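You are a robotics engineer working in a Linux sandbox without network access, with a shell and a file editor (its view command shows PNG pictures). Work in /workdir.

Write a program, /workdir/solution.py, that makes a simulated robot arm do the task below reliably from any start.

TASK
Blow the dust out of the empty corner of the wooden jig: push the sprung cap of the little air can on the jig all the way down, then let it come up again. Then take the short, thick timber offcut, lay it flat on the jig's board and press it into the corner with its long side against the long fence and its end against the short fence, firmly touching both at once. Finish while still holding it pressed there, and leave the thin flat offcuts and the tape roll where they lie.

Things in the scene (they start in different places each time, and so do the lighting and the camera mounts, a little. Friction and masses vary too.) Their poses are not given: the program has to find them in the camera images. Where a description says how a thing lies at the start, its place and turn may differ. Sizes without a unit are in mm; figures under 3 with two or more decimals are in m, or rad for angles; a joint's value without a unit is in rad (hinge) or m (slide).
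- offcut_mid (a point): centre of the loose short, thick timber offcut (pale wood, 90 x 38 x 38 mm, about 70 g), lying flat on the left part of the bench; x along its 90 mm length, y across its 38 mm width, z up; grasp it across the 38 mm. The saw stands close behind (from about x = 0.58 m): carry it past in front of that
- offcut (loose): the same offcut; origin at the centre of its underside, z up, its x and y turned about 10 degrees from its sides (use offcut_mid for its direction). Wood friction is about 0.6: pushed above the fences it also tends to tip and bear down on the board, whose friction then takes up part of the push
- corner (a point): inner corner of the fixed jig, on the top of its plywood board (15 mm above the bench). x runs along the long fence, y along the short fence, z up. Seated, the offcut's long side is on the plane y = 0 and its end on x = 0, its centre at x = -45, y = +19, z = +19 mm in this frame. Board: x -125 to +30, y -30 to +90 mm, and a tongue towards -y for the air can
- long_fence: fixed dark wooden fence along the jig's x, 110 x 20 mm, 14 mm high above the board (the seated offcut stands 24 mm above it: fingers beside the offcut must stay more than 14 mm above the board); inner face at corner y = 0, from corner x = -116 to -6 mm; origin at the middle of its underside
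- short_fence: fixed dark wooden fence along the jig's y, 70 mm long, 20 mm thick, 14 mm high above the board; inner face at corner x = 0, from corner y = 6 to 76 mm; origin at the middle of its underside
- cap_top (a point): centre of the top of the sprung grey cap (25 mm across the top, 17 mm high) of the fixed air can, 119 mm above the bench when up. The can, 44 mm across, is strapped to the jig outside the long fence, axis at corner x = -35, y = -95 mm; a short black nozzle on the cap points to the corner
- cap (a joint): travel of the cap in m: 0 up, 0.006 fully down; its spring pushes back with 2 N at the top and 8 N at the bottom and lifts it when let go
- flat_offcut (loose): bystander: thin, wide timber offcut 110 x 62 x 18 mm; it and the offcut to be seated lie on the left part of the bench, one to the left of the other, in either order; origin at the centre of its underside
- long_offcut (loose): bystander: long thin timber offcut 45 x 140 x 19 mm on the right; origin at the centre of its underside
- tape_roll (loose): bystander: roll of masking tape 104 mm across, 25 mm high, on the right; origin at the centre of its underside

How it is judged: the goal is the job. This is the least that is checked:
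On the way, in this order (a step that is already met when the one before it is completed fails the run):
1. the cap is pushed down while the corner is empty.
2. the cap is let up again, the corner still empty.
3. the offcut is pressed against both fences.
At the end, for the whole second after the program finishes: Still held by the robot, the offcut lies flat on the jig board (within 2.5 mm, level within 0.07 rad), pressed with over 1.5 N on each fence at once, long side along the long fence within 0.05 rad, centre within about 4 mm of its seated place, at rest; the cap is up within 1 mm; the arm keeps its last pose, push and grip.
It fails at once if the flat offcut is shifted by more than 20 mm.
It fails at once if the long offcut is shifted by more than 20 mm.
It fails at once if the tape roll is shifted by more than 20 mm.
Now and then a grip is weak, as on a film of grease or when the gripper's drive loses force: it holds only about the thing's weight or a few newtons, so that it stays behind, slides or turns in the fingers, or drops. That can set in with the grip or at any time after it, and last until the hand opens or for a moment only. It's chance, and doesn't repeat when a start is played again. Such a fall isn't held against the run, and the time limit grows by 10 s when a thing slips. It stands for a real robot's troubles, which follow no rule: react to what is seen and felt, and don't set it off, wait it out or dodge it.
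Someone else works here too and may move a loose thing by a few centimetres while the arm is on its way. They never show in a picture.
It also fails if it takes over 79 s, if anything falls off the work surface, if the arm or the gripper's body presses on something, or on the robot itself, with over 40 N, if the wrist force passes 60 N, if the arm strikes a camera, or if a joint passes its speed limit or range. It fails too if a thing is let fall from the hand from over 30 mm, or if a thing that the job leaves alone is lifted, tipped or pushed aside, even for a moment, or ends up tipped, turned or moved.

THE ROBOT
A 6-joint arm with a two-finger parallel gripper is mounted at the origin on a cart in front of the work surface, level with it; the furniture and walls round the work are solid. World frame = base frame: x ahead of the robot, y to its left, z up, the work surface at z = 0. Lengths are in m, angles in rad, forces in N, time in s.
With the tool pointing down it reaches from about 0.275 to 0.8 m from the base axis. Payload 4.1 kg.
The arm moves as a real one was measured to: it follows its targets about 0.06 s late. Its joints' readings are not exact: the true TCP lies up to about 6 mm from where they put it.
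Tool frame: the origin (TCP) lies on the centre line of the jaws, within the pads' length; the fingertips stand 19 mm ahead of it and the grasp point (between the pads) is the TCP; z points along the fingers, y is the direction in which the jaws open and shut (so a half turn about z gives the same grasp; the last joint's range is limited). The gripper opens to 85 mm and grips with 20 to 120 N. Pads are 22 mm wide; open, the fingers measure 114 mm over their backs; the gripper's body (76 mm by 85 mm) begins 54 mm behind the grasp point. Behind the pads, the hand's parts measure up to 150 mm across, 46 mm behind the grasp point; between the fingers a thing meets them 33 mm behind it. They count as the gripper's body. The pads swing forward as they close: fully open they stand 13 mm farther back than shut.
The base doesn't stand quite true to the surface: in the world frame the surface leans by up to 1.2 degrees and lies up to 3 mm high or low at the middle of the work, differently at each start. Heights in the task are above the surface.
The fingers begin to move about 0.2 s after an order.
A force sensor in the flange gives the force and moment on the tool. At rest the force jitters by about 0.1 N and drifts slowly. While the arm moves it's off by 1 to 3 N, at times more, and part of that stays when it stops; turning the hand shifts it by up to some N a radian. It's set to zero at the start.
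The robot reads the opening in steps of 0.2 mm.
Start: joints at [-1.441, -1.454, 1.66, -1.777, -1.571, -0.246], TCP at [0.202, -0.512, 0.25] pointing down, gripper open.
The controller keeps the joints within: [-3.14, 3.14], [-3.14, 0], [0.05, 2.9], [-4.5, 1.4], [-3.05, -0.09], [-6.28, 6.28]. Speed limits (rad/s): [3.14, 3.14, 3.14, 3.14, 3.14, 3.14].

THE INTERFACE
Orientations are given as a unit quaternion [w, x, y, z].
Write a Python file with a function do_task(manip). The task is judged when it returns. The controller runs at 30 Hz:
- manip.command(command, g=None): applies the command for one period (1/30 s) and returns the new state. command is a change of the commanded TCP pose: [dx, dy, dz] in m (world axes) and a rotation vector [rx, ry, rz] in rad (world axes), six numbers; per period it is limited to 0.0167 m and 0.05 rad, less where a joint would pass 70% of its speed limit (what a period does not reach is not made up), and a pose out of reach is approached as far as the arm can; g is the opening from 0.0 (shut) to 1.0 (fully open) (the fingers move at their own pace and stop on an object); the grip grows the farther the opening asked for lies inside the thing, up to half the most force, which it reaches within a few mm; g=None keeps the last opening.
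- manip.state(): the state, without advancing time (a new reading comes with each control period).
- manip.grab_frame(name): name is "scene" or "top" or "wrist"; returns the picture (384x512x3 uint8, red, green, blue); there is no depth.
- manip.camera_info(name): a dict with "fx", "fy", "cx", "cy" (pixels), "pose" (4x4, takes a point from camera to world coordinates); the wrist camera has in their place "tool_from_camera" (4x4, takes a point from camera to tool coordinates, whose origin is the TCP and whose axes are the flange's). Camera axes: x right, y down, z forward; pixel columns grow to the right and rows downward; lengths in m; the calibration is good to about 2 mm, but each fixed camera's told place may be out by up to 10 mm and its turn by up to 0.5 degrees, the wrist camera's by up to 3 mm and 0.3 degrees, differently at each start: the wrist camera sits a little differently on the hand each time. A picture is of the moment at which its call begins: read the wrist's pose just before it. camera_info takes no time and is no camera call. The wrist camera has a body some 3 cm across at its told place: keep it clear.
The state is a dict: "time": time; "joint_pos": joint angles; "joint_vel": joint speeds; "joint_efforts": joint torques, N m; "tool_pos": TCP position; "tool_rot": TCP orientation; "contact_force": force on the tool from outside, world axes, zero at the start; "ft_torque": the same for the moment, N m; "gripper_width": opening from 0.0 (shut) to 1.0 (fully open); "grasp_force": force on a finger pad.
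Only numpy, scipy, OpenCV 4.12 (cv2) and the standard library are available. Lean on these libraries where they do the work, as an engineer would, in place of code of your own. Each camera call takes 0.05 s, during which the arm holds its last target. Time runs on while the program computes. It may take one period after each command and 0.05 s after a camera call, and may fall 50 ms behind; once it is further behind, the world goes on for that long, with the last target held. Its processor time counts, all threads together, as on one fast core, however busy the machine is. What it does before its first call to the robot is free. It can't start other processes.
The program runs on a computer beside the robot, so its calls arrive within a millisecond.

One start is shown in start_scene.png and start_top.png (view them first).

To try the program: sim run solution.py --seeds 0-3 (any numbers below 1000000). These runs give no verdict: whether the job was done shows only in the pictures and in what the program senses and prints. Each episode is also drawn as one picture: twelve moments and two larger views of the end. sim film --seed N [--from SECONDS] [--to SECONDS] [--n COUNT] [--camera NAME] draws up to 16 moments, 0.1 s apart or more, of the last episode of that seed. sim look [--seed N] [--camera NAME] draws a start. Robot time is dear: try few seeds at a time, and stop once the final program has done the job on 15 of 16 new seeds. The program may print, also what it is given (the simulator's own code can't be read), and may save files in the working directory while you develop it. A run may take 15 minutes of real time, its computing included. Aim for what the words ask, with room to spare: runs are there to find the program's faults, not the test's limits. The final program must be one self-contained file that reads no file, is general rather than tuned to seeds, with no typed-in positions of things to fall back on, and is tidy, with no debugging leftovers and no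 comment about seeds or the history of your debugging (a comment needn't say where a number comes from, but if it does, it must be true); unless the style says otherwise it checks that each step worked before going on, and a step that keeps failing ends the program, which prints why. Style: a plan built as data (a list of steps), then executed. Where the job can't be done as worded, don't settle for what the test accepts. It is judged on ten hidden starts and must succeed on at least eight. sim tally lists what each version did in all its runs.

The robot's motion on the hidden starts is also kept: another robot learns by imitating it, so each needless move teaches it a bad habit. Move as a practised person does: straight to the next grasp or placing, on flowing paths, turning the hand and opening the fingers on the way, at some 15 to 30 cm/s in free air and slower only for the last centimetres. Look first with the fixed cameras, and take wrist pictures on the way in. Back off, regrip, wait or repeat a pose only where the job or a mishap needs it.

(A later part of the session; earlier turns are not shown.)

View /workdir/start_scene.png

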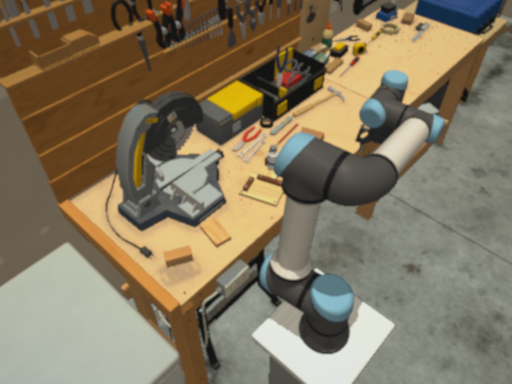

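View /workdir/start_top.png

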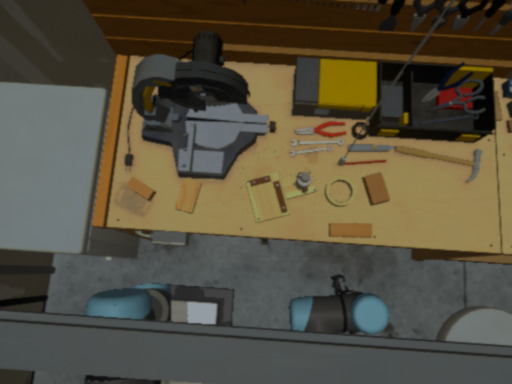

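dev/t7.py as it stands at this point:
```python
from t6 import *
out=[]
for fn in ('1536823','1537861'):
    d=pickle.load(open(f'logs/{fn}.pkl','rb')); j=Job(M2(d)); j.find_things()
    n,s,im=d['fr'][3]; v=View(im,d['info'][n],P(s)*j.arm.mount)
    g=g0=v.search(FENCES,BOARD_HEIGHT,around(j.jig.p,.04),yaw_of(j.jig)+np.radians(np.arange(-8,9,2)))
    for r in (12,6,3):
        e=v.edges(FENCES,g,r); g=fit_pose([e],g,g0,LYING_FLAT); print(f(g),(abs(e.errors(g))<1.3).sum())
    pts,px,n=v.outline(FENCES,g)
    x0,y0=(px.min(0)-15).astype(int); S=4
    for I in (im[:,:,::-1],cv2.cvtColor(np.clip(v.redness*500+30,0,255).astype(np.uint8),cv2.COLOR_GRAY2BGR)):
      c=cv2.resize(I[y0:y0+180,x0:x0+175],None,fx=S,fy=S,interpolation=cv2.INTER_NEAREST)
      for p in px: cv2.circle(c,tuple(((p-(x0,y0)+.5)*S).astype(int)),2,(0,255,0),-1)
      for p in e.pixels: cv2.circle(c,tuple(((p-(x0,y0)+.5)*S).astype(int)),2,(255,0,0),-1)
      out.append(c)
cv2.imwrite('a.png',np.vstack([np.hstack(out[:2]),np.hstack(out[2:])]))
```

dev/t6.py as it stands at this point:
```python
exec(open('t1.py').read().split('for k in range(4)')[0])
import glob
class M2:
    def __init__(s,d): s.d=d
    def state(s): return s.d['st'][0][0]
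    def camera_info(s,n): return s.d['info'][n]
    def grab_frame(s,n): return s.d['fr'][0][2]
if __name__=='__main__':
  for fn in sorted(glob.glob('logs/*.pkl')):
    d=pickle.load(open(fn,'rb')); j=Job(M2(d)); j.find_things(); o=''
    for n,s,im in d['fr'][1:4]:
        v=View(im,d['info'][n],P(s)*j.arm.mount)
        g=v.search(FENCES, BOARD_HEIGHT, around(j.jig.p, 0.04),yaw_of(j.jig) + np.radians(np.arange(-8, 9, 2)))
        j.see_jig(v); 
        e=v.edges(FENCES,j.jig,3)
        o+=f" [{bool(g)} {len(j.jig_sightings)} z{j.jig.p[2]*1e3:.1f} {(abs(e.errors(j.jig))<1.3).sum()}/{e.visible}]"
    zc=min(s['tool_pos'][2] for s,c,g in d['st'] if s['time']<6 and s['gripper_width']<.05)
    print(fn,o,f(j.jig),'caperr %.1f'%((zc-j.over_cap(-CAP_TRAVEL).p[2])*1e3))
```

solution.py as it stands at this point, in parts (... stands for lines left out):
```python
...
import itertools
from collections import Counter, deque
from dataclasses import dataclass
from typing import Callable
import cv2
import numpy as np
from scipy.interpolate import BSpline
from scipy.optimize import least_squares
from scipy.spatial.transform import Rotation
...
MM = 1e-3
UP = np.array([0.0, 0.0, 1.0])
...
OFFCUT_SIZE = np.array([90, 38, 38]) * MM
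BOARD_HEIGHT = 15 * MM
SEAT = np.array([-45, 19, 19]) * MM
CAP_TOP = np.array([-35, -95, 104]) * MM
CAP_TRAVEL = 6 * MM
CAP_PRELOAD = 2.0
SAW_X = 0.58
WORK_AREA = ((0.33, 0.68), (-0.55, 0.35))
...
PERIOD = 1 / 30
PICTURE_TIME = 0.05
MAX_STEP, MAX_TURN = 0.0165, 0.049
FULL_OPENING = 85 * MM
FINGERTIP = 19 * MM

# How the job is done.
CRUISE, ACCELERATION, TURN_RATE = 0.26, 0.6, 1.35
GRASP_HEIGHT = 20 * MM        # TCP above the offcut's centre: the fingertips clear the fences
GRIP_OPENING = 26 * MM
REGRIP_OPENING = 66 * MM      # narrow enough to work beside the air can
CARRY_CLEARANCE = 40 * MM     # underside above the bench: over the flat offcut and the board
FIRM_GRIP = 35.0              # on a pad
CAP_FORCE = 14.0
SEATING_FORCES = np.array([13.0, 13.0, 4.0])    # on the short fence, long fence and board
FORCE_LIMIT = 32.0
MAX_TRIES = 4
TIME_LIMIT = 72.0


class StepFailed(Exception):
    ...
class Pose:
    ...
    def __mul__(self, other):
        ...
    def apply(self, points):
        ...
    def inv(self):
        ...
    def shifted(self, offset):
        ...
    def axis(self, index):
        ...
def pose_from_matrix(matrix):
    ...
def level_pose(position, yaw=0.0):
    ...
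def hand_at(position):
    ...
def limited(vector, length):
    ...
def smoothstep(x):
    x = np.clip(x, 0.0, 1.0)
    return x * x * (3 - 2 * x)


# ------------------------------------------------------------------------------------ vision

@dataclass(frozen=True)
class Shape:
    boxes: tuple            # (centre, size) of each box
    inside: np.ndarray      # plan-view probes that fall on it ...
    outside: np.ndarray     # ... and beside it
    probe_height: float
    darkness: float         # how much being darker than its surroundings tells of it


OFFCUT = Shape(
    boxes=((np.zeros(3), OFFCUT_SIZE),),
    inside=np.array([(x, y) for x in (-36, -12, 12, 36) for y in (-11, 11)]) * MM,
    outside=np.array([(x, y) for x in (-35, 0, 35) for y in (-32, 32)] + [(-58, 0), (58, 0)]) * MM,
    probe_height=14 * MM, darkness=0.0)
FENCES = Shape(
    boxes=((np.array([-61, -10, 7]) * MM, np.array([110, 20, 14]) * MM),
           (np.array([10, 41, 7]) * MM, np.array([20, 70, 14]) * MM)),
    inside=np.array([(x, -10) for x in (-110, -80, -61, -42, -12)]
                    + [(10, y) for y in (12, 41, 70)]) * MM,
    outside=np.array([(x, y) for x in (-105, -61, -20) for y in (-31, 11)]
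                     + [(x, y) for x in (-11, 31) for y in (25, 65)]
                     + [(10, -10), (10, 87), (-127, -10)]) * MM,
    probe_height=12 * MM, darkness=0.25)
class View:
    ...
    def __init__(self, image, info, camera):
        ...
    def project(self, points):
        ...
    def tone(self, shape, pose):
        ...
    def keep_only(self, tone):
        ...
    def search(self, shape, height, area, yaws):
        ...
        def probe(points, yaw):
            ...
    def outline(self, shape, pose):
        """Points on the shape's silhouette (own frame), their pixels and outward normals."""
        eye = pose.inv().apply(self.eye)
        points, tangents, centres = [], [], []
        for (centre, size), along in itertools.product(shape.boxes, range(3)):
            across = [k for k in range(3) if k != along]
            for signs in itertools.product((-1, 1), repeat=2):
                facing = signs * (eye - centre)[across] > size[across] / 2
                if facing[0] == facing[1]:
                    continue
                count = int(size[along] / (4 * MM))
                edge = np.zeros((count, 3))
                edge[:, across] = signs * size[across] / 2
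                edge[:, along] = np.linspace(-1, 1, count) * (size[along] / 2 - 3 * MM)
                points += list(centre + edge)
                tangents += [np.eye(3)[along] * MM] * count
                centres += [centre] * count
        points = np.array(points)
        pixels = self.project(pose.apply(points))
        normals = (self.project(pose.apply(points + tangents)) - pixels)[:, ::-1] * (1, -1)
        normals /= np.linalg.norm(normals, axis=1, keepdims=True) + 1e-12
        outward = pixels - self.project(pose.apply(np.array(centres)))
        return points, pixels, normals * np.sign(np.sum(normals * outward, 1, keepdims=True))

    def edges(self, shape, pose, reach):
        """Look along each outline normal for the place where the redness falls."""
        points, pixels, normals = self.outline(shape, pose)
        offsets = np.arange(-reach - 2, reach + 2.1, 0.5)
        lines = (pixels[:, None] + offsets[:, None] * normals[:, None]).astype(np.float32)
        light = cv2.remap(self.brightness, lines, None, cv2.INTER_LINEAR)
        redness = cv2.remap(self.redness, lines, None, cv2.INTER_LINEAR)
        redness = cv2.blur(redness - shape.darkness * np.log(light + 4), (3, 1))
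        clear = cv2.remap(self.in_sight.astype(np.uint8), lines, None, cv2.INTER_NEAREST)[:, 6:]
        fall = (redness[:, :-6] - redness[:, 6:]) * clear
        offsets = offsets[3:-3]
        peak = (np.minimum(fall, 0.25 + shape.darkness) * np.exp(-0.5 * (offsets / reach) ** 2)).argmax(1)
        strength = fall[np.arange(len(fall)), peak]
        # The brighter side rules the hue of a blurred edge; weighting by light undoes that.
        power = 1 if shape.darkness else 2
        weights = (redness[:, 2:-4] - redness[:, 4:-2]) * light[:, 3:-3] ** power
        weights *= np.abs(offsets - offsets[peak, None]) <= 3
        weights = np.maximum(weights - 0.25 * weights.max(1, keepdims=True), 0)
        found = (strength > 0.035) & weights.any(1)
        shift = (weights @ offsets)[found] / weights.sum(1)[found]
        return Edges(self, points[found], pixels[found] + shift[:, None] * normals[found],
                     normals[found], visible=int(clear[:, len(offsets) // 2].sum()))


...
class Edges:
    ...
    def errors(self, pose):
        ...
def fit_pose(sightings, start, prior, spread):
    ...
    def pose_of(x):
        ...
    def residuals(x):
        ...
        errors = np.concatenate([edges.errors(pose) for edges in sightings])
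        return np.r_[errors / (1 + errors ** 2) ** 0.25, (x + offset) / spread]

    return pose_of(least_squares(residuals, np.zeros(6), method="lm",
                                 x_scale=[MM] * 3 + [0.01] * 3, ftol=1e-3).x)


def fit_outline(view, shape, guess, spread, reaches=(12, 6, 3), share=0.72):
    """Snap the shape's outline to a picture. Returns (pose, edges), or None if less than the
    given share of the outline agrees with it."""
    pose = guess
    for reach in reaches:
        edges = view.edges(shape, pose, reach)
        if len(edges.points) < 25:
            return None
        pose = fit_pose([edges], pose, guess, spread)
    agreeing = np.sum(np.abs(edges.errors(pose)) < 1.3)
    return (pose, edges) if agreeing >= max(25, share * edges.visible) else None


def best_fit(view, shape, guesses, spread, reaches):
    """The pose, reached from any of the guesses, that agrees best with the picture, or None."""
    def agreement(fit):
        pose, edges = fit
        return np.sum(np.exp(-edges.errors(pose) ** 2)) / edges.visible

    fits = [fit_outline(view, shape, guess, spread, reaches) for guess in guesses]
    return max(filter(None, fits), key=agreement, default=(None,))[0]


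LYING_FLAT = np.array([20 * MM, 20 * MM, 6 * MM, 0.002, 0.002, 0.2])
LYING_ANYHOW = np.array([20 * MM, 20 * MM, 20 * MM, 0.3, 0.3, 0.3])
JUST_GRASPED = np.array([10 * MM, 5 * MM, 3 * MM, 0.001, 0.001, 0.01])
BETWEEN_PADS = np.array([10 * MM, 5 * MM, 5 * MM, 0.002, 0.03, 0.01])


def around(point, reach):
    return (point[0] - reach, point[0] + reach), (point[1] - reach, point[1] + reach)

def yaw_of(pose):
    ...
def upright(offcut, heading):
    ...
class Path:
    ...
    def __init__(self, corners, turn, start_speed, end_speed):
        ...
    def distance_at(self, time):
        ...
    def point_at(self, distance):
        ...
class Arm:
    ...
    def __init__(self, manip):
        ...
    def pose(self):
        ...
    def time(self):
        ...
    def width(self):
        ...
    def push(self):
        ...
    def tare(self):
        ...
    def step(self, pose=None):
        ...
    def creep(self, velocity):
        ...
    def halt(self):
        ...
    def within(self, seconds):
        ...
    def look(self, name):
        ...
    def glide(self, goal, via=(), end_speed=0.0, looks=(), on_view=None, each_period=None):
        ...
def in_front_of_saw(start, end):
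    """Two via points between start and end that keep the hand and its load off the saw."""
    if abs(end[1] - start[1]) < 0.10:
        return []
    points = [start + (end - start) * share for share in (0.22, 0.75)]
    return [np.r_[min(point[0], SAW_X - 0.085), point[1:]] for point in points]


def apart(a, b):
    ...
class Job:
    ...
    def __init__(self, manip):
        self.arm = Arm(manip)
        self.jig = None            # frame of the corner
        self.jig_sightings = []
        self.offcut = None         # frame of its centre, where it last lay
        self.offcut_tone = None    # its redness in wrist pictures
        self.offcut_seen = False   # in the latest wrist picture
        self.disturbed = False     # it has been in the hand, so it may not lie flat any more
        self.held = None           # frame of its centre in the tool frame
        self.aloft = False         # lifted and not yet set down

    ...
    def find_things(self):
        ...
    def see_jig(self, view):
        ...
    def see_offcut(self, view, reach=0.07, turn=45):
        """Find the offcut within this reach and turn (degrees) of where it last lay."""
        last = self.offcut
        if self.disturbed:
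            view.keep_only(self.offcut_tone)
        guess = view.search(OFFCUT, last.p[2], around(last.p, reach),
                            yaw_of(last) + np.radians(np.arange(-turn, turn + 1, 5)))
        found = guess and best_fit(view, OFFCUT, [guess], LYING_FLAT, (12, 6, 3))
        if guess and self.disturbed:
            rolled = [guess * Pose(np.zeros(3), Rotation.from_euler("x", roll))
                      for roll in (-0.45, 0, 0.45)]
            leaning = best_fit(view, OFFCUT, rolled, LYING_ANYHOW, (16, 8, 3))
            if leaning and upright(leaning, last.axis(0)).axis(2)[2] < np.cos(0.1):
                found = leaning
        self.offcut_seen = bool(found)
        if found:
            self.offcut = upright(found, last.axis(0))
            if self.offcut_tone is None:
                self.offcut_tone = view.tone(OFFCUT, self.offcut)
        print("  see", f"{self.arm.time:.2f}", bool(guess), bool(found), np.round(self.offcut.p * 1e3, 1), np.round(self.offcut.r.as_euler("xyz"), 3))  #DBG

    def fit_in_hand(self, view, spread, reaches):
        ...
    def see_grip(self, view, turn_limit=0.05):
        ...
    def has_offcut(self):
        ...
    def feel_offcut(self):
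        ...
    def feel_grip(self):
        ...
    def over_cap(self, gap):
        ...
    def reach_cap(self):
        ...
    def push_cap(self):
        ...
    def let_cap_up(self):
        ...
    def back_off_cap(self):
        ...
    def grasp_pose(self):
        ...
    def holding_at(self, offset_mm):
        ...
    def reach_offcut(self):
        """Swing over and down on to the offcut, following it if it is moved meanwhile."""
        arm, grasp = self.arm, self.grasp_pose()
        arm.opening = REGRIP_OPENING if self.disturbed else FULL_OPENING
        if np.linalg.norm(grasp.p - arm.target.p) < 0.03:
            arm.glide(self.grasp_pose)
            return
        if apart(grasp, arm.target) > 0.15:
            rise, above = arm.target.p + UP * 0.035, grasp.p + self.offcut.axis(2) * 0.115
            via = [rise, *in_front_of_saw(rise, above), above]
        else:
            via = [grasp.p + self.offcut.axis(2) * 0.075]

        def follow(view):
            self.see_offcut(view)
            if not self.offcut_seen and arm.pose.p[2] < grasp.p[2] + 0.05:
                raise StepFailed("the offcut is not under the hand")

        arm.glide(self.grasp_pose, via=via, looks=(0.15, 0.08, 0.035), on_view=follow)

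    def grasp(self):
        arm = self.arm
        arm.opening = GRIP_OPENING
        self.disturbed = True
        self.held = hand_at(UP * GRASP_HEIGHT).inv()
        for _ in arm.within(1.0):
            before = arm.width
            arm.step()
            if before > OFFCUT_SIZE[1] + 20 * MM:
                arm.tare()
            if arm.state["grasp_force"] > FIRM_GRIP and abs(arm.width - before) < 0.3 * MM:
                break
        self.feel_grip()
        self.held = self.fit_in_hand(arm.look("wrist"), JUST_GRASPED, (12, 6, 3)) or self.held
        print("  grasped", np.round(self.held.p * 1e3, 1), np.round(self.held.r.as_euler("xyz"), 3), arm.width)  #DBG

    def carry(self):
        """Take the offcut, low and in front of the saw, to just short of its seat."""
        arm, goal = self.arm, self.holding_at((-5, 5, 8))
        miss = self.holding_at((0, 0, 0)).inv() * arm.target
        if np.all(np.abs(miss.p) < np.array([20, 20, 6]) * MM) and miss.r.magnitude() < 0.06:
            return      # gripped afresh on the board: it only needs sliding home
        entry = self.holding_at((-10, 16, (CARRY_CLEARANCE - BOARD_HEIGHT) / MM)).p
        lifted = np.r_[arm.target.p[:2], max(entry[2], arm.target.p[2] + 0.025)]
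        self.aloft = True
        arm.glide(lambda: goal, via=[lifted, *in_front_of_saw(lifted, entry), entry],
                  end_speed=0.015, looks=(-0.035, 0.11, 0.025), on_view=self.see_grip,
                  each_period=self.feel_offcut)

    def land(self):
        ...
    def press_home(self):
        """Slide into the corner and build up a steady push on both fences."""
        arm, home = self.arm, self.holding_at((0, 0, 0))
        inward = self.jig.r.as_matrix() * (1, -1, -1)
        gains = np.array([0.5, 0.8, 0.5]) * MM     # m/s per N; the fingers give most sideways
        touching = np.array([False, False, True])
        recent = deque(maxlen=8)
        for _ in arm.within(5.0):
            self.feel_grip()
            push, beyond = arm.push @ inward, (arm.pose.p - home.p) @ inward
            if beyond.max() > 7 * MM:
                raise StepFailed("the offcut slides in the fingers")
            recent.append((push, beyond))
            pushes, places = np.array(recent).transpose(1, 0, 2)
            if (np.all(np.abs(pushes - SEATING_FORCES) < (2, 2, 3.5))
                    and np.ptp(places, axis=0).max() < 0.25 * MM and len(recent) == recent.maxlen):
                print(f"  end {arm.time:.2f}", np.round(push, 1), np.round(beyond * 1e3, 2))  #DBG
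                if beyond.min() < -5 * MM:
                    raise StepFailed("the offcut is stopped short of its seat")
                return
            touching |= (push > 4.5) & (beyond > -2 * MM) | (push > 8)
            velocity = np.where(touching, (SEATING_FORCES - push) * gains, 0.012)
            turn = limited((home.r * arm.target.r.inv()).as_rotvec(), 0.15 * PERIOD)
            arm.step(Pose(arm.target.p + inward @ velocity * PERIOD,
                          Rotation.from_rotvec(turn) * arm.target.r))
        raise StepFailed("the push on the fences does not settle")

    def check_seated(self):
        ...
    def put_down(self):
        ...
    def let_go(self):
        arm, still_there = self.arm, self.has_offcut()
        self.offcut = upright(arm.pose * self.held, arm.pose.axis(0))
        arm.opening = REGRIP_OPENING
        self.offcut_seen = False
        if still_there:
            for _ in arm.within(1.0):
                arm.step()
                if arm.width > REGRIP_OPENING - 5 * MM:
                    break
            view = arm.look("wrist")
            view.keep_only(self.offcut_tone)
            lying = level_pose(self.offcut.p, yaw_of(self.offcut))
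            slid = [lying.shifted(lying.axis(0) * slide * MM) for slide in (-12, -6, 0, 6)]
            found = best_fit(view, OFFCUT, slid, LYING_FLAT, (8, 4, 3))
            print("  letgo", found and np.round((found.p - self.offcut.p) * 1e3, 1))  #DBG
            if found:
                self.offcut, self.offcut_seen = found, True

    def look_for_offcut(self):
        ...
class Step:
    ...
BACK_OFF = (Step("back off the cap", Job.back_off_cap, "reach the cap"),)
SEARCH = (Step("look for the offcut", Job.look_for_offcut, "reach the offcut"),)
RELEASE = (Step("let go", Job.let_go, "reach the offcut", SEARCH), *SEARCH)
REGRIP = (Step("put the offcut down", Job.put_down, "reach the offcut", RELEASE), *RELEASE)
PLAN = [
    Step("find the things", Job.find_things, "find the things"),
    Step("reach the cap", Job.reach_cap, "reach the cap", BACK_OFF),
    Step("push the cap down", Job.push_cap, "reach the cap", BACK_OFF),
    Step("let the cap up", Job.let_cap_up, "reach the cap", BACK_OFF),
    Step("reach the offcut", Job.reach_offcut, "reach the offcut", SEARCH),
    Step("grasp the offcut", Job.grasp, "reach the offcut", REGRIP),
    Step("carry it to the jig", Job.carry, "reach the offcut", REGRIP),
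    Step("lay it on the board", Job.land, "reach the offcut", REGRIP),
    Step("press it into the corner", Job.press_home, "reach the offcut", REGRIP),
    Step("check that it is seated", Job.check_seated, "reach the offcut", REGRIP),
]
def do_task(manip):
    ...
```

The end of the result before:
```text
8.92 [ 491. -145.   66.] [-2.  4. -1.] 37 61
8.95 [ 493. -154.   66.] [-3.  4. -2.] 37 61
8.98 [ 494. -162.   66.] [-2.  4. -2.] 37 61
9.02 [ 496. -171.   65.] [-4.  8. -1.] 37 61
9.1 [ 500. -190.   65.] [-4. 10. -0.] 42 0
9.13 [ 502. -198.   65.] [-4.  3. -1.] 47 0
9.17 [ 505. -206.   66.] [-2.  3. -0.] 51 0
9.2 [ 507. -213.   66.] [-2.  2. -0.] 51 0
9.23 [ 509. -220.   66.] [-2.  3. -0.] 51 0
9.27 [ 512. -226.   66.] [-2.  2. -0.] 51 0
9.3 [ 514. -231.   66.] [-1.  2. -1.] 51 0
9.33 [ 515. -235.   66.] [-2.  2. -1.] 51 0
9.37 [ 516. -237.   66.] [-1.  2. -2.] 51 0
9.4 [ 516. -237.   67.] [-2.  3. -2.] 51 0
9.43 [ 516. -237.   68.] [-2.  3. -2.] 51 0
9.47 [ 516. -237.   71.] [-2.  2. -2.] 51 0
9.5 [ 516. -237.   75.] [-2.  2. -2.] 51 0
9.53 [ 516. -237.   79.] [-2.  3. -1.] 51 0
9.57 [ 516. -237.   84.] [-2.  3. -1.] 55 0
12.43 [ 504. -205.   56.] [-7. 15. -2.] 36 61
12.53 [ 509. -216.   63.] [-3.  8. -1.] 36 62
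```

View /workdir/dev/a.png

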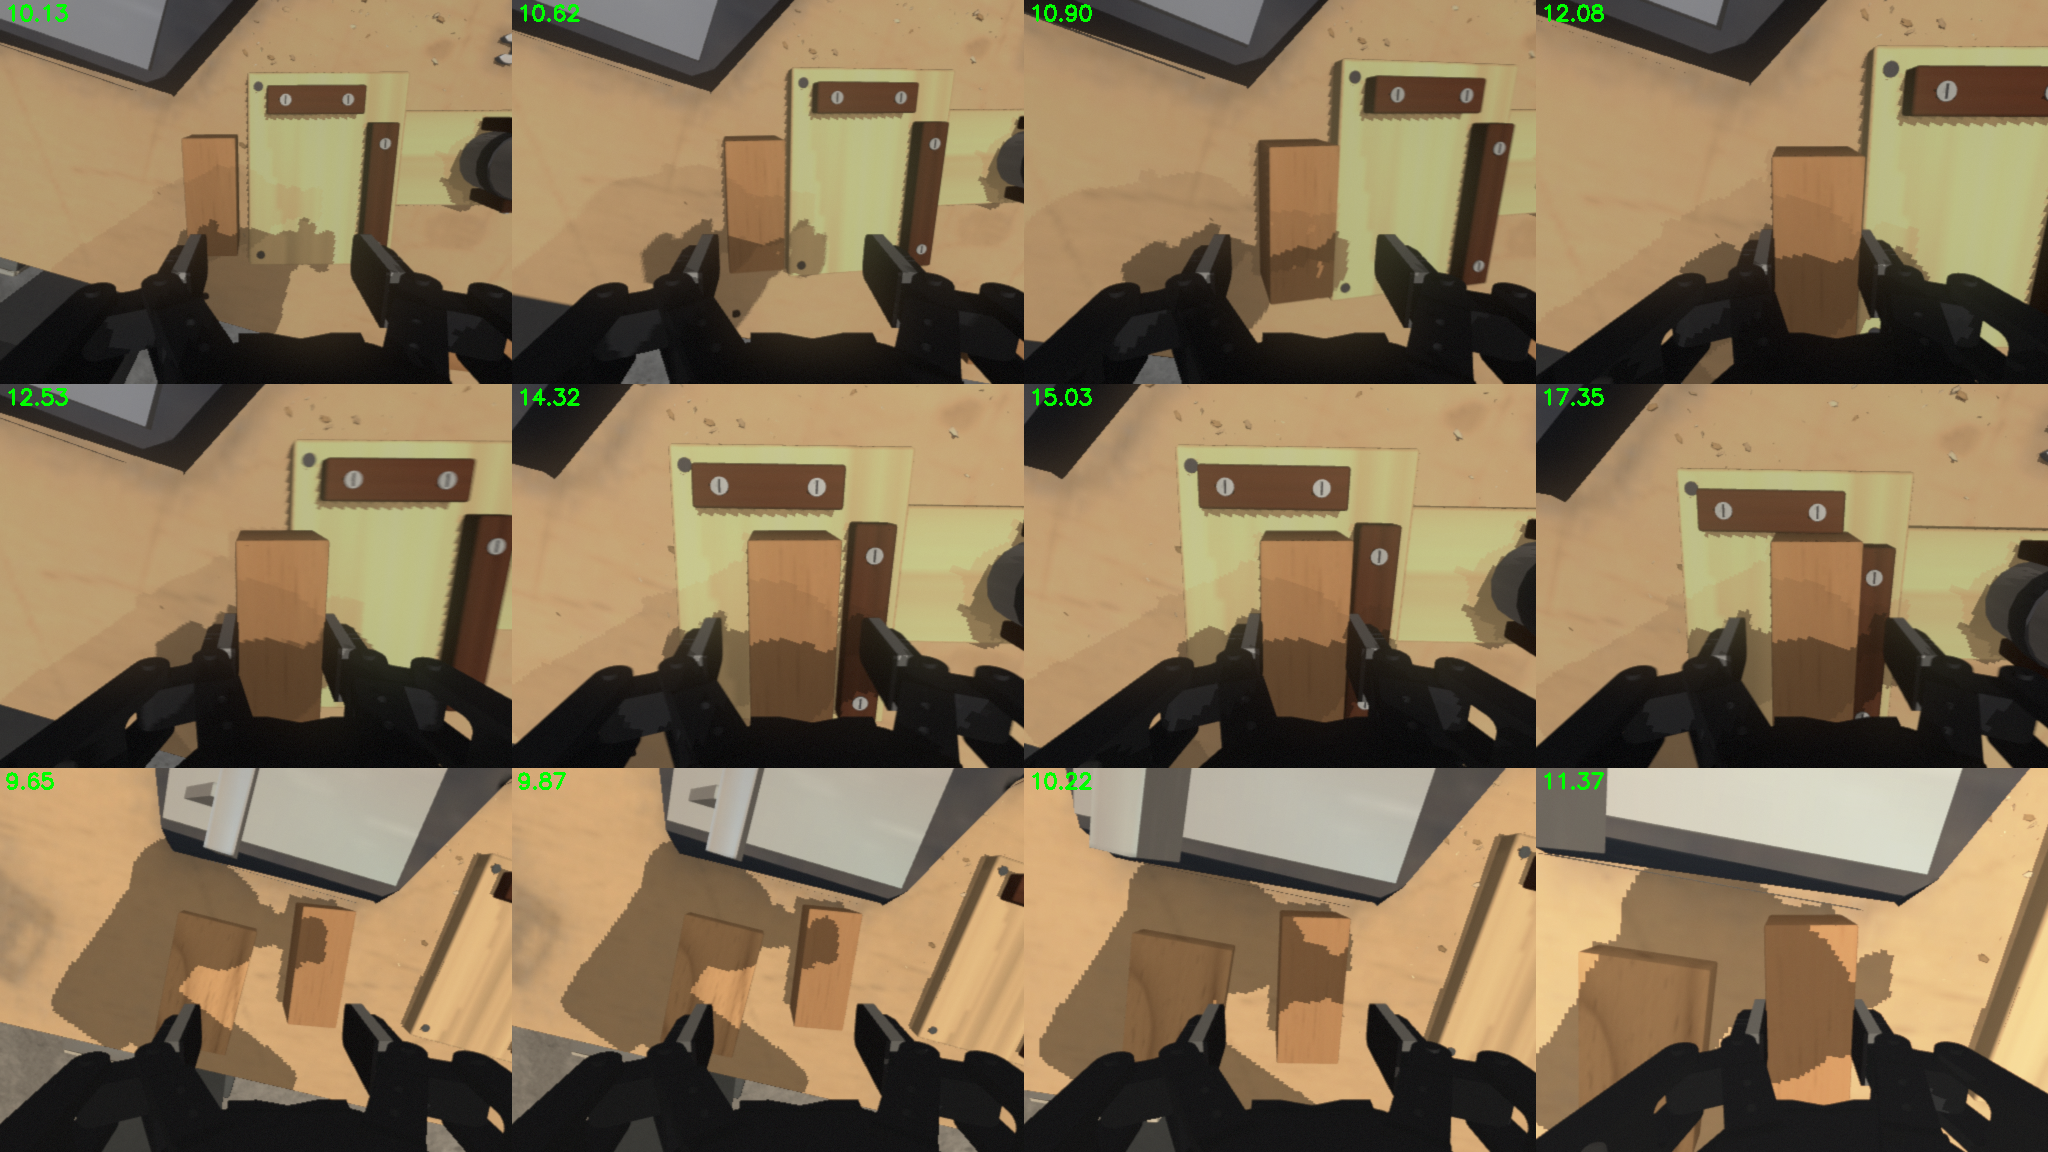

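```bash
cd /workdir; python3 - <<'E'
s=open('solution.py').read()
def rep(a,b):
    global s
    assert a in s,a
    s=s.replace(a,b)
a=s.index("def best_fit"); b=s.index("LYING_FLAT = np")
s=s[:a]+'''def best_fit(view, shape, guesses, spread, reaches):
    """Of the poses reached from the guesses, the one that suits the picture best (None if none
    does), and how well it does, from 0 to 1."""
    fits = filter(None, (fit_outline(view, shape, guess, spread, reaches) for guess in guesses))
    rated = [(pose, np.sum(np.exp(-edges.errors(pose) ** 2)) / edges.visible) for pose, edges in fits]
    return max(rated, key=lambda fit: fit[1], default=(None, 0.0))


'''+s[b:]
a=s.index("        found = guess and best_fit(view, OFFCUT, [guess]"); b=s.index("        self.offcut_seen = bool(found)")
s=s[:a]+'''        found, rating = best_fit(view, OFFCUT, [guess], LYING_FLAT, (12, 6, 3)) if guess else (None, 0)
        if guess and self.disturbed and rating < 0.85:
            rolled = [guess * Pose(np.zeros(3), Rotation.from_euler("x", roll))
                      for roll in (-0.45, 0, 0.45)]
            leaning, better = best_fit(view, OFFCUT, rolled, LYING_ANYHOW, (14, 7, 3))
            print("  lean", round(rating, 2), round(better, 2))  #DBG
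            if better > rating + 0.15:
                found = leaning
'''+s[b:]
rep("found = best_fit(view, OFFCUT, slid","found, _ = best_fit(view, OFFCUT, slid")
rep("3 * MM, 0.001, 0.001, 0.01])","0.4 * MM, 0.001, 0.001, 0.002])")
rep('''        self.disturbed = True
        self.held = hand''','''        self.held = hand''')
rep('''        arm.opening = REGRIP_OPENING
        self.offcut_seen = False''','''        arm.opening = REGRIP_OPENING
        self.disturbed, self.offcut_seen = True, False''')
rep("# it has been in the hand, so it may not lie flat any more","# it has slipped or fallen, so it may lie on or against things")
rep('''        self.aloft = True
        arm.glide(lambda: goal, via=[lifted, *in_front_of_saw(lifted, entry), entry],
                  end_speed=0.015, looks=(-0.035, 0.11, 0.025), on_view=self.see_grip,
                  each_period=self.feel_offcut)''','''        via = [lifted, *in_front_of_saw(lifted, entry), entry]
        if self.disturbed:      # straight up first, out from whatever it has come to lie against
            via.insert(0, (arm.target.p + lifted) / 2)
        self.aloft = True
        arm.glide(lambda: goal, via=via, end_speed=0.015, looks=(-0.035, 0.11, 0.025),
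                  on_view=self.see_grip, each_period=self.feel_offcut)''')
rep("if beyond.min() < -5 * MM:","if np.any(beyond < np.array([-4, -4, -6]) * MM):")
open('solution.py','w').write(s)
E
cd dev; cat > t8.py <<'E'
from t6 import *
def rect(v,im,z,res=.001):
    A=np.array([[0,-res,.75],[-res,0,.3],[0,0,z],[0,0,1]]); return cv2.warpPerspective(im,v.projection@A,(650,400),flags=cv2.INTER_LINEAR|cv2.WARP_INVERSE_MAP)
out=[]
for fn,i in (('1567443',9),('1562995',10),('1527232',4),('1527006',4),('1567509',9),('1535461',4)):
    d=pickle.load(open(f'logs/{fn}.pkl','rb')); j=Job(M2(d)); n,s,im=d['fr'][i]; v=View(im,d['info'][n],P(s)*j.arm.mount)
    r=rect(v,im,0.)[:,:,::-1].copy(); cv2.line(r,(0,170),(650,170),(0,255,0)); 
    for y in(200,300,400,500): cv2.line(r,(y,160),(y,180),(0,255,0))
    pts=[(int((.3-s['tool_pos'][1])*1e3),int((.75-s['tool_pos'][0])*1e3)) for s,c,g in d['st'] if s['grasp_force']>30]
    for p in pts: cv2.circle(r,p,1,(0,0,255),-1)
    out.append(r)
cv2.imwrite('a.png',np.vstack([np.hstack(out[:3]),np.hstack(out[3:])]))
# dropped-offcut frames
for fn,ii in (('1567443',(9,10,11)),('1562995',(10,11,12)),('1567509',(9,10)),('1560534',(10,11))):
    d=pickle.load(open(f'logs/{fn}.pkl','rb')); j=Job(M2(d)); j.find_things(); j.disturbed=True; j.offcut_tone=.33 if fn!='1562995' else .31
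    for i in ii:
        n,s,im=d['fr'][i]; v=View(im,d['info'][n],P(s)*j.arm.mount); j.offcut=level_pose([*s['tool_pos'][:2],.025],yaw_of(P(s))); t=time.time(); j.see_offcut(v,.1,90); print(fn,i,time.time()-t)
E
sed -i 's/precision=1/precision=3/' t1.py; python3 t8.py
```

View /workdir/dev/a.png

```text
  lean 0.59 0.8
  see 0.08 True True [ 512.1 -107.8   44.3] [-0.039 -0.037  0.203]
1567443 9 0.09814333915710449
  see 0.08 True True [ 501.8 -117.7   19.2] [0.    0.    0.194]
1567443 10 0.020897388458251953
  see 0.08 True True [ 501.8 -117.6   19.7] [0.001 0.    0.192]
1567443 11 0.020943641662597656
  lean 0.67 0.69
  see 0.08 True True [ 499.3 -197.7   15.5] [0.001 0.    0.351]
1562995 10 0.0948495864868164
  see 0.08 True True [ 500.3 -198.5   16.5] [-0.     0.     0.347]
1562995 11 0.02327585220336914
  see 0.08 True True [ 501.1 -198.6   17.8] [ 0.    -0.     0.351]
1562995 12 0.01983332633972168
  lean 0.78 0.83
  see 0.08 True True [478.5 -51.9  40.9] [ 0.    -0.     0.306]
1567509 9 0.06837654113769531
  lean 0.76 0.81
  see 0.08 True True [478.5 -51.9  40.8] [ 0.    -0.     0.307]
1567509 10 0.0741736888885498
  see 0.08 True True [ 504.  -271.5   36.3] [ 0.    -0.    -0.099]
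1560534 10 0.020406007766723633
  see 0.08 True True [ 503.9 -271.4   36.3] [ 0.    -0.    -0.098]
1560534 11 0.02067255973815918
```

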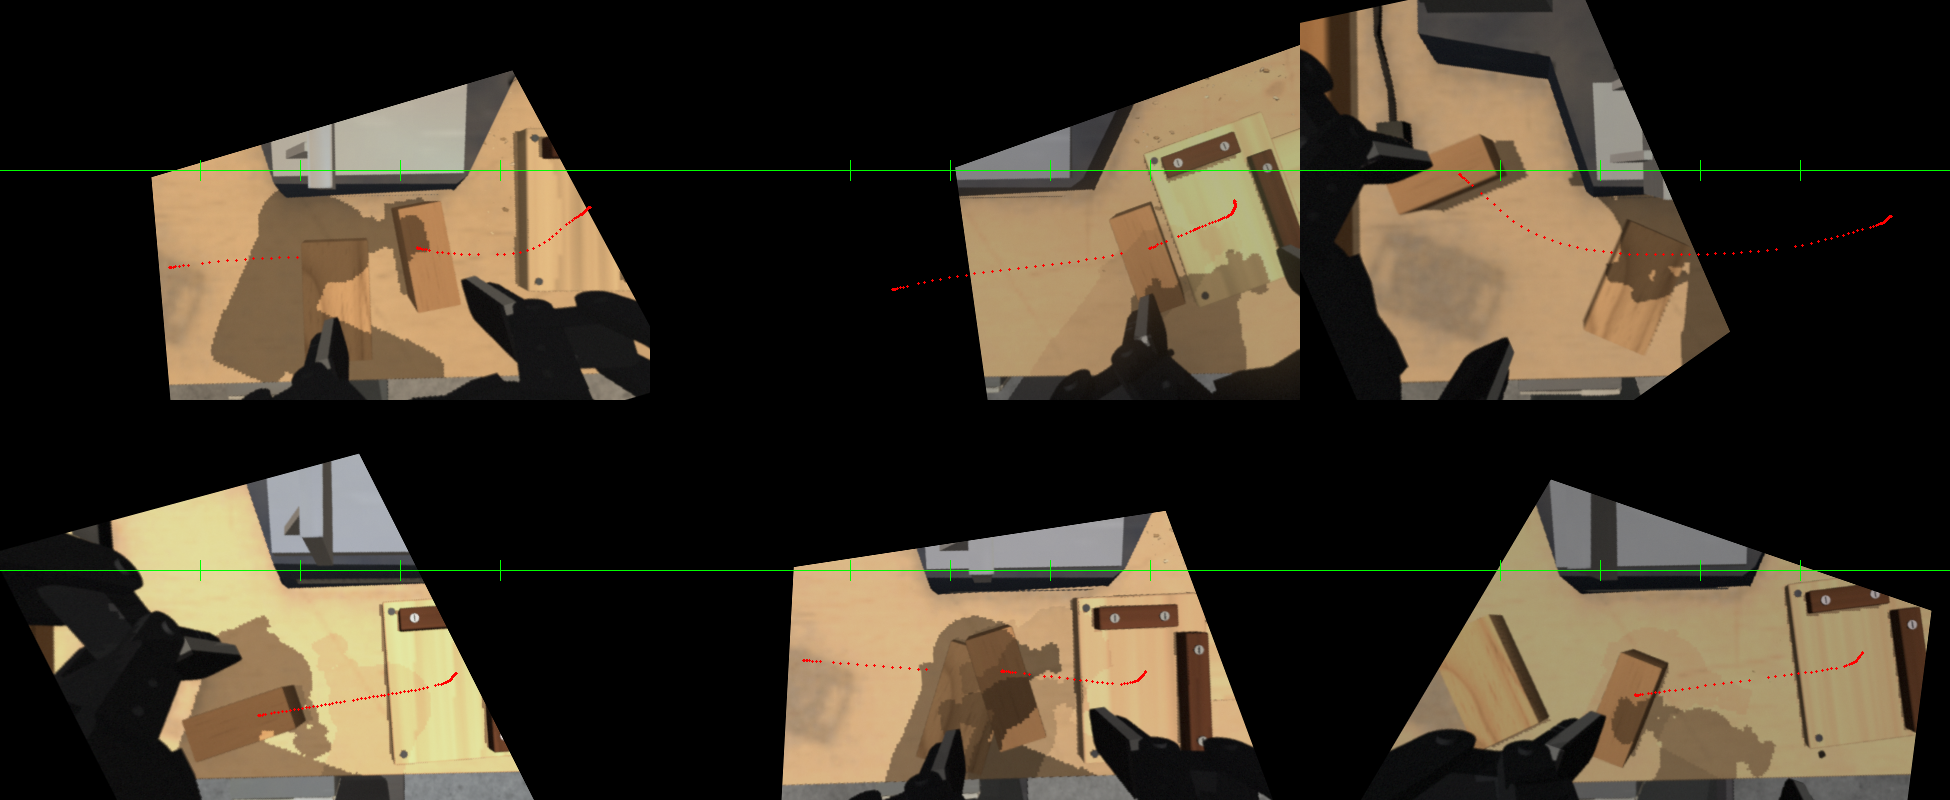

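```bash
cd /workdir/dev; cat > t9.py <<'E'
from t6 import *
out=[]
for fn,i in (('1567443',9),('1567443',10),('1562995',10),('1567509',9)):
    d=pickle.load(open(f'logs/{fn}.pkl','rb')); j=Job(M2(d)); j.find_things(); j.disturbed=True; j.offcut_tone=.33 if fn!='1562995' else .31
    n,s,im=d['fr'][i]; v=View(im,d['info'][n],P(s)*j.arm.mount); j.offcut=level_pose([*s['tool_pos'][:2],.025],yaw_of(P(s))); j.see_offcut(v,.1,90); g=j.offcut; print(s['tool_pos'],v.tone(OFFCUT,g))
    e=v.edges(OFFCUT,g,3); pts,px,n=v.outline(OFFCUT,g)
    x0,y0=(px.min(0)-20).astype(int); S=4; cs=[]
    for I in (im[:,:,::-1],cv2.cvtColor(np.clip(v.redness*600,0,255).astype(np.uint8),cv2.COLOR_GRAY2BGR)):
      c=cv2.resize(I[y0:y0+170,x0:x0+115],None,fx=S,fy=S,interpolation=cv2.INTER_NEAREST)
      for p in px: cv2.circle(c,tuple(((p-(x0,y0)+.5)*S).astype(int)),2,(0,255,0),-1)
      for p in e.pixels: cv2.circle(c,tuple(((p-(x0,y0)+.5)*S).astype(int)),2,(255,0,0),-1)
      cs.append(c)
    out.append(np.vstack(cs))
cv2.imwrite('a.png',np.hstack(out))
E
python3 t9.py
```

View /workdir/dev/a.png

```text
  lean 0.59 0.8
  see 0.08 True True [ 512.1 -107.8   44.3] [-0.039 -0.037  0.203]
[ 0.494 -0.08   0.14 ] 0.32565886
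  see 0.08 True True [ 501.8 -117.7   19.2] [0.    0.    0.194]
[ 0.497 -0.084  0.139] 0.32697514
  lean 0.67 0.69
  see 0.08 True True [ 499.3 -197.7   15.5] [0.001 0.    0.351]
[ 0.516 -0.237  0.14 ] 0.3087092
  lean 0.78 0.83
  see 0.08 True True [478.5 -51.9  40.9] [ 0.    -0.     0.306]
[ 0.474 -0.059  0.14 ] 0.31687367
```

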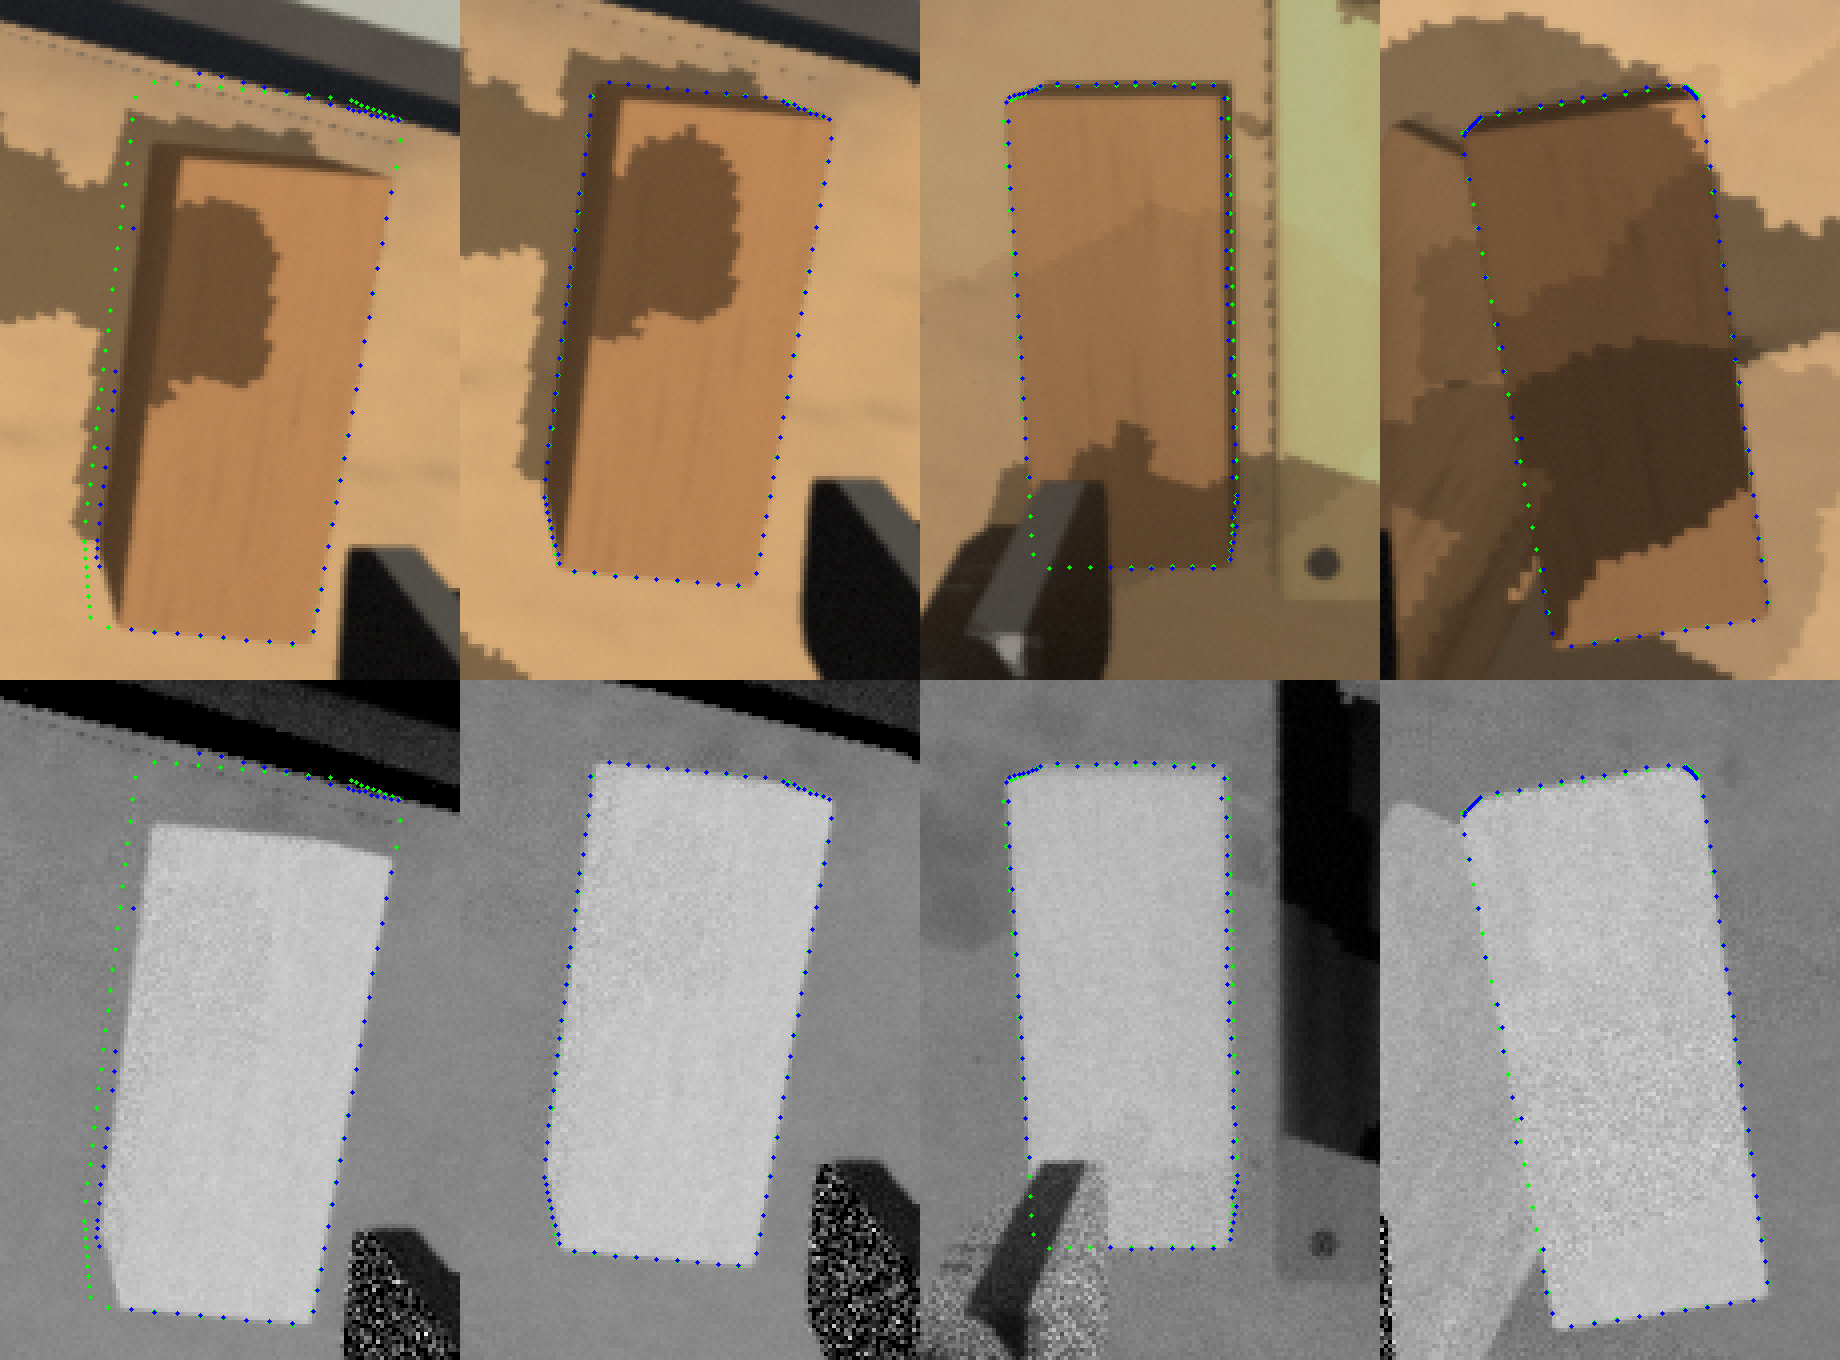

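```bash
cd /workdir; python3 - <<'E'
s=open('solution.py').read()
def rep(a,b):
    global s
    assert a in s,a
    s=s.replace(a,b)
rep("    darkness: float         # how much being darker than its surroundings tells of it\n","    dark: bool              # much darker than its surroundings, as well as redder\n")
rep("darkness=0.0)","dark=False)"); rep("darkness=0.25)","dark=True)")
a=s.index("                count = int(size[along] / (4 * MM))"); b=s.index("                points += list(centre + edge)")
s=s[:a]+'''                ends = np.zeros((2, 3))
                ends[:, across] = signs * size[across] / 2
                ends[:, along] = np.array([-1, 1]) * (size[along] / 2 - 3 * MM)
                span = np.linalg.norm(np.diff(self.project(pose.apply(centre + ends)), axis=0))
                count = 2 + int(min(span, 300) / 5)
                edge = np.linspace(*ends, count)
'''+s[b:]
a=s.index("        redness = cv2.blur(redness - shape.darkness"); b=s.index("        weights *= np.abs(offsets")
s=s[:a]+'''        clear = cv2.remap(self.in_sight.astype(np.uint8), lines, None, cv2.INTER_NEAREST)[:, 6:]
        # The brighter side rules the hue of a blurred edge; the gain undoes that.
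        if shape.dark:
            cue = own = cv2.blur(redness - 0.25 * np.log(light + 4), (3, 1))
            gain = light
        else:
            cue = cv2.blur(redness, (3, 1))
            own = np.maximum(cue, self.tone(shape, pose) - 0.12)    # blind to paler things' edges
            gain = light ** 2
        fall = (own[:, :-6] - own[:, 6:]) * clear
        offsets = offsets[3:-3]
        peak = (fall * np.exp(-0.5 * (offsets / reach) ** 2)).argmax(1)
        strength = fall[np.arange(len(fall)), peak]
        weights = (cue[:, 2:-4] - cue[:, 4:-2]) * gain[:, 3:-3]
'''+s[b:]
rep("share=0.72","share=0.68"); rep("np.abs(edges.errors(pose)) < 1.3","np.abs(edges.errors(pose)) < 1.5")
rep("strength > 0.035","strength > 0.03")
rep("SAW_X - 0.085","SAW_X - SAW_BERTH")
rep("CAP_FORCE = 14.0\n","CAP_FORCE = 14.0\n")
rep("FIRM_GRIP = 35.0","SAW_BERTH = 0.105             # for the TCP: half the offcut, the saw's foot and some room\nFIRM_GRIP = 35.0")
open('solution.py','w').write(s)
E
cd dev; python3 t8.py; python3 t6.py; cat > t10.py <<'E'
from t6 import *
import io,contextlib
for fn in sorted(glob.glob('logs/*.pkl')):
    d=pickle.load(open(fn,'rb')); j=Job(M2(d)); j.find_things(); o=''; got=False
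    for n,s,im in d['fr'][4:]:
        v=View(im,d['info'][n],P(s)*j.arm.mount); j.arm.state=s
        if s['gripper_width']>.95 and not got:
            with contextlib.redirect_stdout(io.StringIO()): j.see_offcut(v)
            e=v.edges(OFFCUT,j.offcut,3); o+=f" [{int(j.offcut_seen)} z{j.offcut.p[2]*1e3:.1f} {(abs(e.errors(j.offcut))<1.5).sum()}/{e.visible}]"
        elif s['grasp_force']>30:
            if not got:
                j.held=hand_at(UP*GRASP_HEIGHT).inv(); j.held=j.fit_in_hand(v,JUST_GRASPED,(12,6,3)); got=True; o+=' G'
            else:
                h=j.fit_in_hand(v,BETWEEN_PADS,(6,3)); e=v.edges(OFFCUT,P(s)*(h or j.held),3)
                sl=h and j.held.inv()*h
                o+=f" ({abs(sl.p).max()*1e3:.1f} {sl.r.magnitude():.3f} {(abs(e.errors(P(s)*h))<1.5).sum()}/{e.visible})" if h else ' NONE'
        elif got: break
    print(fn[5:12],o)
E
python3 t10.py
```

```text
  see 0.08 True True [ 501.9 -117.6   19.3] [0.    0.    0.193]
1567443 9 0.034575462341308594
  see 0.08 True True [ 501.8 -117.6   19.3] [0.    0.    0.194]
1567443 10 0.0352625846862793
  see 0.08 True True [ 501.8 -117.6   19.8] [0.001 0.    0.192]
1567443 11 0.03821063041687012
  lean 0.68 0.84
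  see 0.08 True True [ 499.9 -197.7   17.5] [0.042 0.017 0.349]
1562995 10 0.060347557067871094
  see 0.08 True True [ 500.5 -198.4   16.8] [-0.001  0.     0.348]
1562995 11 0.01742243766784668
  see 0.08 True True [ 501.1 -198.6   17.6] [0.   0.   0.35]
1562995 12 0.01991558074951172
  lean 0.83 0.88
  see 0.08 True True [478.8 -51.7  41.5] [ 0.    -0.     0.306]
1567509 9 0.08646535873413086
  lean 0.83 0.87
  see 0.08 True True [478.8 -51.8  41.3] [ 0.    -0.     0.306]
1567509 10 0.06967973709106445
  see 0.08 True True [ 504.2 -271.6   36.5] [ 0.    -0.    -0.099]
1560534 10 0.021548748016357422
  see 0.08 True True [ 504.1 -271.5   36.5] [ 0.    -0.    -0.098]
1560534 11 0.022143840789794922
logs/1496738.pkl  [True 1 z17.7 108/108] [True 2 z18.1 108/108] [True 3 z18.0 109/111] [ 561.8   -336.216   17.954] [0.05, -0.02, -4.06] caperr -1.1
logs/1527006.pkl  [True 1 z12.1 98/97] [True 2 z12.8 105/108] [True 3 z13.3 99/111] [ 521.356 -171.266   13.345] [0.09, -0.04, 4.18] caperr 1.3
logs/1527232.pkl  [True 1 z11.4 106/106] [True 2 z11.1 98/108] [True 3 z11.6 89/110] [ 577.292 -310.485   11.647] [0.08, -0.05, -1.88] caperr 1.8
logs/1527753.pkl  [True 1 z13.4 107/107] [True 2 z14.3 109/109] [True 3 z14.5 101/112] [ 561.162 -300.966   14.547] [0.02, 0.01, 25.12] caperr 0.4
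logs/1535461.pkl  [True 1 z17.4 108/108] [True 2 z18.1 102/110] [True 3 z18.7 94/112] [ 542.058 -275.122   18.734] [0.03, 0.04, 7.0] caperr -0.9
logs/1535463.pkl  [True 1 z15.9 96/98] [True 2 z16.7 98/108] [True 3 z16.8 85/111] [ 521.626 -209.811   16.781] [0.05, -0.01, 2.7] caperr -0.5
logs/1536823.pkl  [True 1 z13.1 100/108] [True 2 z12.3 107/110] [True 3 z13.1 103/111] [ 595.915 -287.22    13.068] [0.03, -0.01, 19.67] caperr 2.1
logs/1537820.pkl  [True 1 z12.2 108/108] [True 2 z13.4 100/109] [True 3 z13.6 91/111] [ 585.842 -305.14    13.638] [0.02, 0.03, -0.12] caperr 2.2
logs/1537861.pkl  [True 1 z6.5 94/103] [True 2 z5.8 63/106] [True 3 z6.4 84/109] [ 518.688 -339.172    6.422] [0.02, -0.01, -3.72] caperr 7.7
logs/1539858.pkl  [True 1 z13.0 106/108] [True 2 z12.8 110/110] [True 3 z13.5 108/111] [ 577.621 -323.982   13.5  ] [0.04, -0.04, 19.81] caperr 2.2
logs/1560534.pkl  [True 1 z17.7 108/108] [True 2 z18.2 108/108] [True 3 z18.1 109/109] [ 561.799 -336.202   18.061] [0.04, -0.02, -4.08] caperr -1.2
logs/1562995.pkl  [True 1 z13.1 102/108] [True 2 z12.4 109/110] [True 3 z13.3 100/111] [ 595.996 -287.224   13.274] [0.03, -0.01, 19.67] caperr 1.8
logs/1567443.pkl  [True 1 z12.2 108/108] [True 2 z13.4 99/108] [True 3 z13.7 91/110] [ 585.85  -305.146   13.744] [0.02, 0.02, -0.11] caperr 2.1
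logs/1567509.pkl  [True 1 z15.9 96/97] [True 2 z16.6 101/108] [True 3 z16.7 87/109] [ 521.681 -209.708   16.711] [0.05, -0.01, 2.71] caperr -0.4
1496738  [1 z24.6 73/73] [1 z25.2 73/73] [1 z25.4 84/84] G (0.3 0.019 74/61) (1.8 0.020 64/58) (1.9 0.018 65/57)
1527006  [1 z21.8 65/66] [1 z21.3 74/74] [1 z21.3 91/91] G (1.0 0.006 61/56) (0.8 0.007 60/52) (0.8 0.006 64/55) (0.6 0.024 56/55) (0.5 0.025 57/55)
1527232  [1 z21.8 55/58] [1 z21.8 76/76] [1 z22.4 90/90] G (0.7 0.005 73/61) (0.8 0.005 72/62) (0.5 0.003 69/62) (0.9 0.028 59/58) (1.1 0.021 57/58)
1527753  [1 z17.3 60/64] [1 z17.3 76/76] [1 z17.8 94/94] G (0.3 0.002 70/62) (0.6 0.004 74/62) (0.2 0.008 75/62) (0.3 0.009 66/60)
1535461  [1 z24.8 57/59] [1 z24.2 76/76] [1 z24.4 94/94] G (0.4 0.005 66/59) (0.2 0.004 65/60) (0.3 0.006 67/62) (1.1 0.044 52/59) (0.9 0.038 52/60)
1535463  [1 z25.6 72/72] [1 z26.9 78/78] [1 z26.7 94/94] G (0.5 0.019 62/58) (0.4 0.018 61/58) (0.9 0.014 64/58) (1.3 0.027 50/58) (1.3 0.024 54/58)
1536823  [1 z16.0 68/69] [1 z15.1 75/75] [1 z15.8 91/91] G (2.1 0.005 65/61) (1.6 0.009 68/62) (2.1 0.003 67/63) (2.1 0.004 64/61) (1.7 0.004 61/61)
1537820  [1 z20.9 72/72] [1 z21.3 75/75] [1 z21.5 90/90] G (1.3 0.009 79/61) (1.4 0.010 78/62) (1.4 0.010 80/62) (1.6 0.017 67/58) (1.3 0.022 64/56)
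1537861  [1 z9.6 62/62] [1 z9.2 74/74] [1 z10.3 89/89] G (5.1 0.021 76/63) (5.2 0.024 79/63) (5.2 0.019 83/64) (3.7 0.021 57/60) (3.6 0.025 60/60)
1539858  [1 z19.9 47/58] [1 z18.0 69/74] [1 z18.2 90/91] G
1560534  [1 z24.3 71/71] [1 z25.4 78/78] [1 z25.3 94/94] G (0.0 0.011 70/62) (0.2 0.014 77/61)
1562995  [1 z16.1 68/69] [1 z15.2 75/75] [1 z15.8 91/91] G (1.0 0.001 68/61) (0.3 0.005 64/62)
1567443  [1 z20.8 72/72] [1 z21.3 75/75] [1 z21.5 90/90] G (1.1 0.005 78/61)
1567509  [1 z25.5 72/72] [1 z26.9 78/78] [1 z26.8 94/94] G (0.2 0.020 62/59)
```

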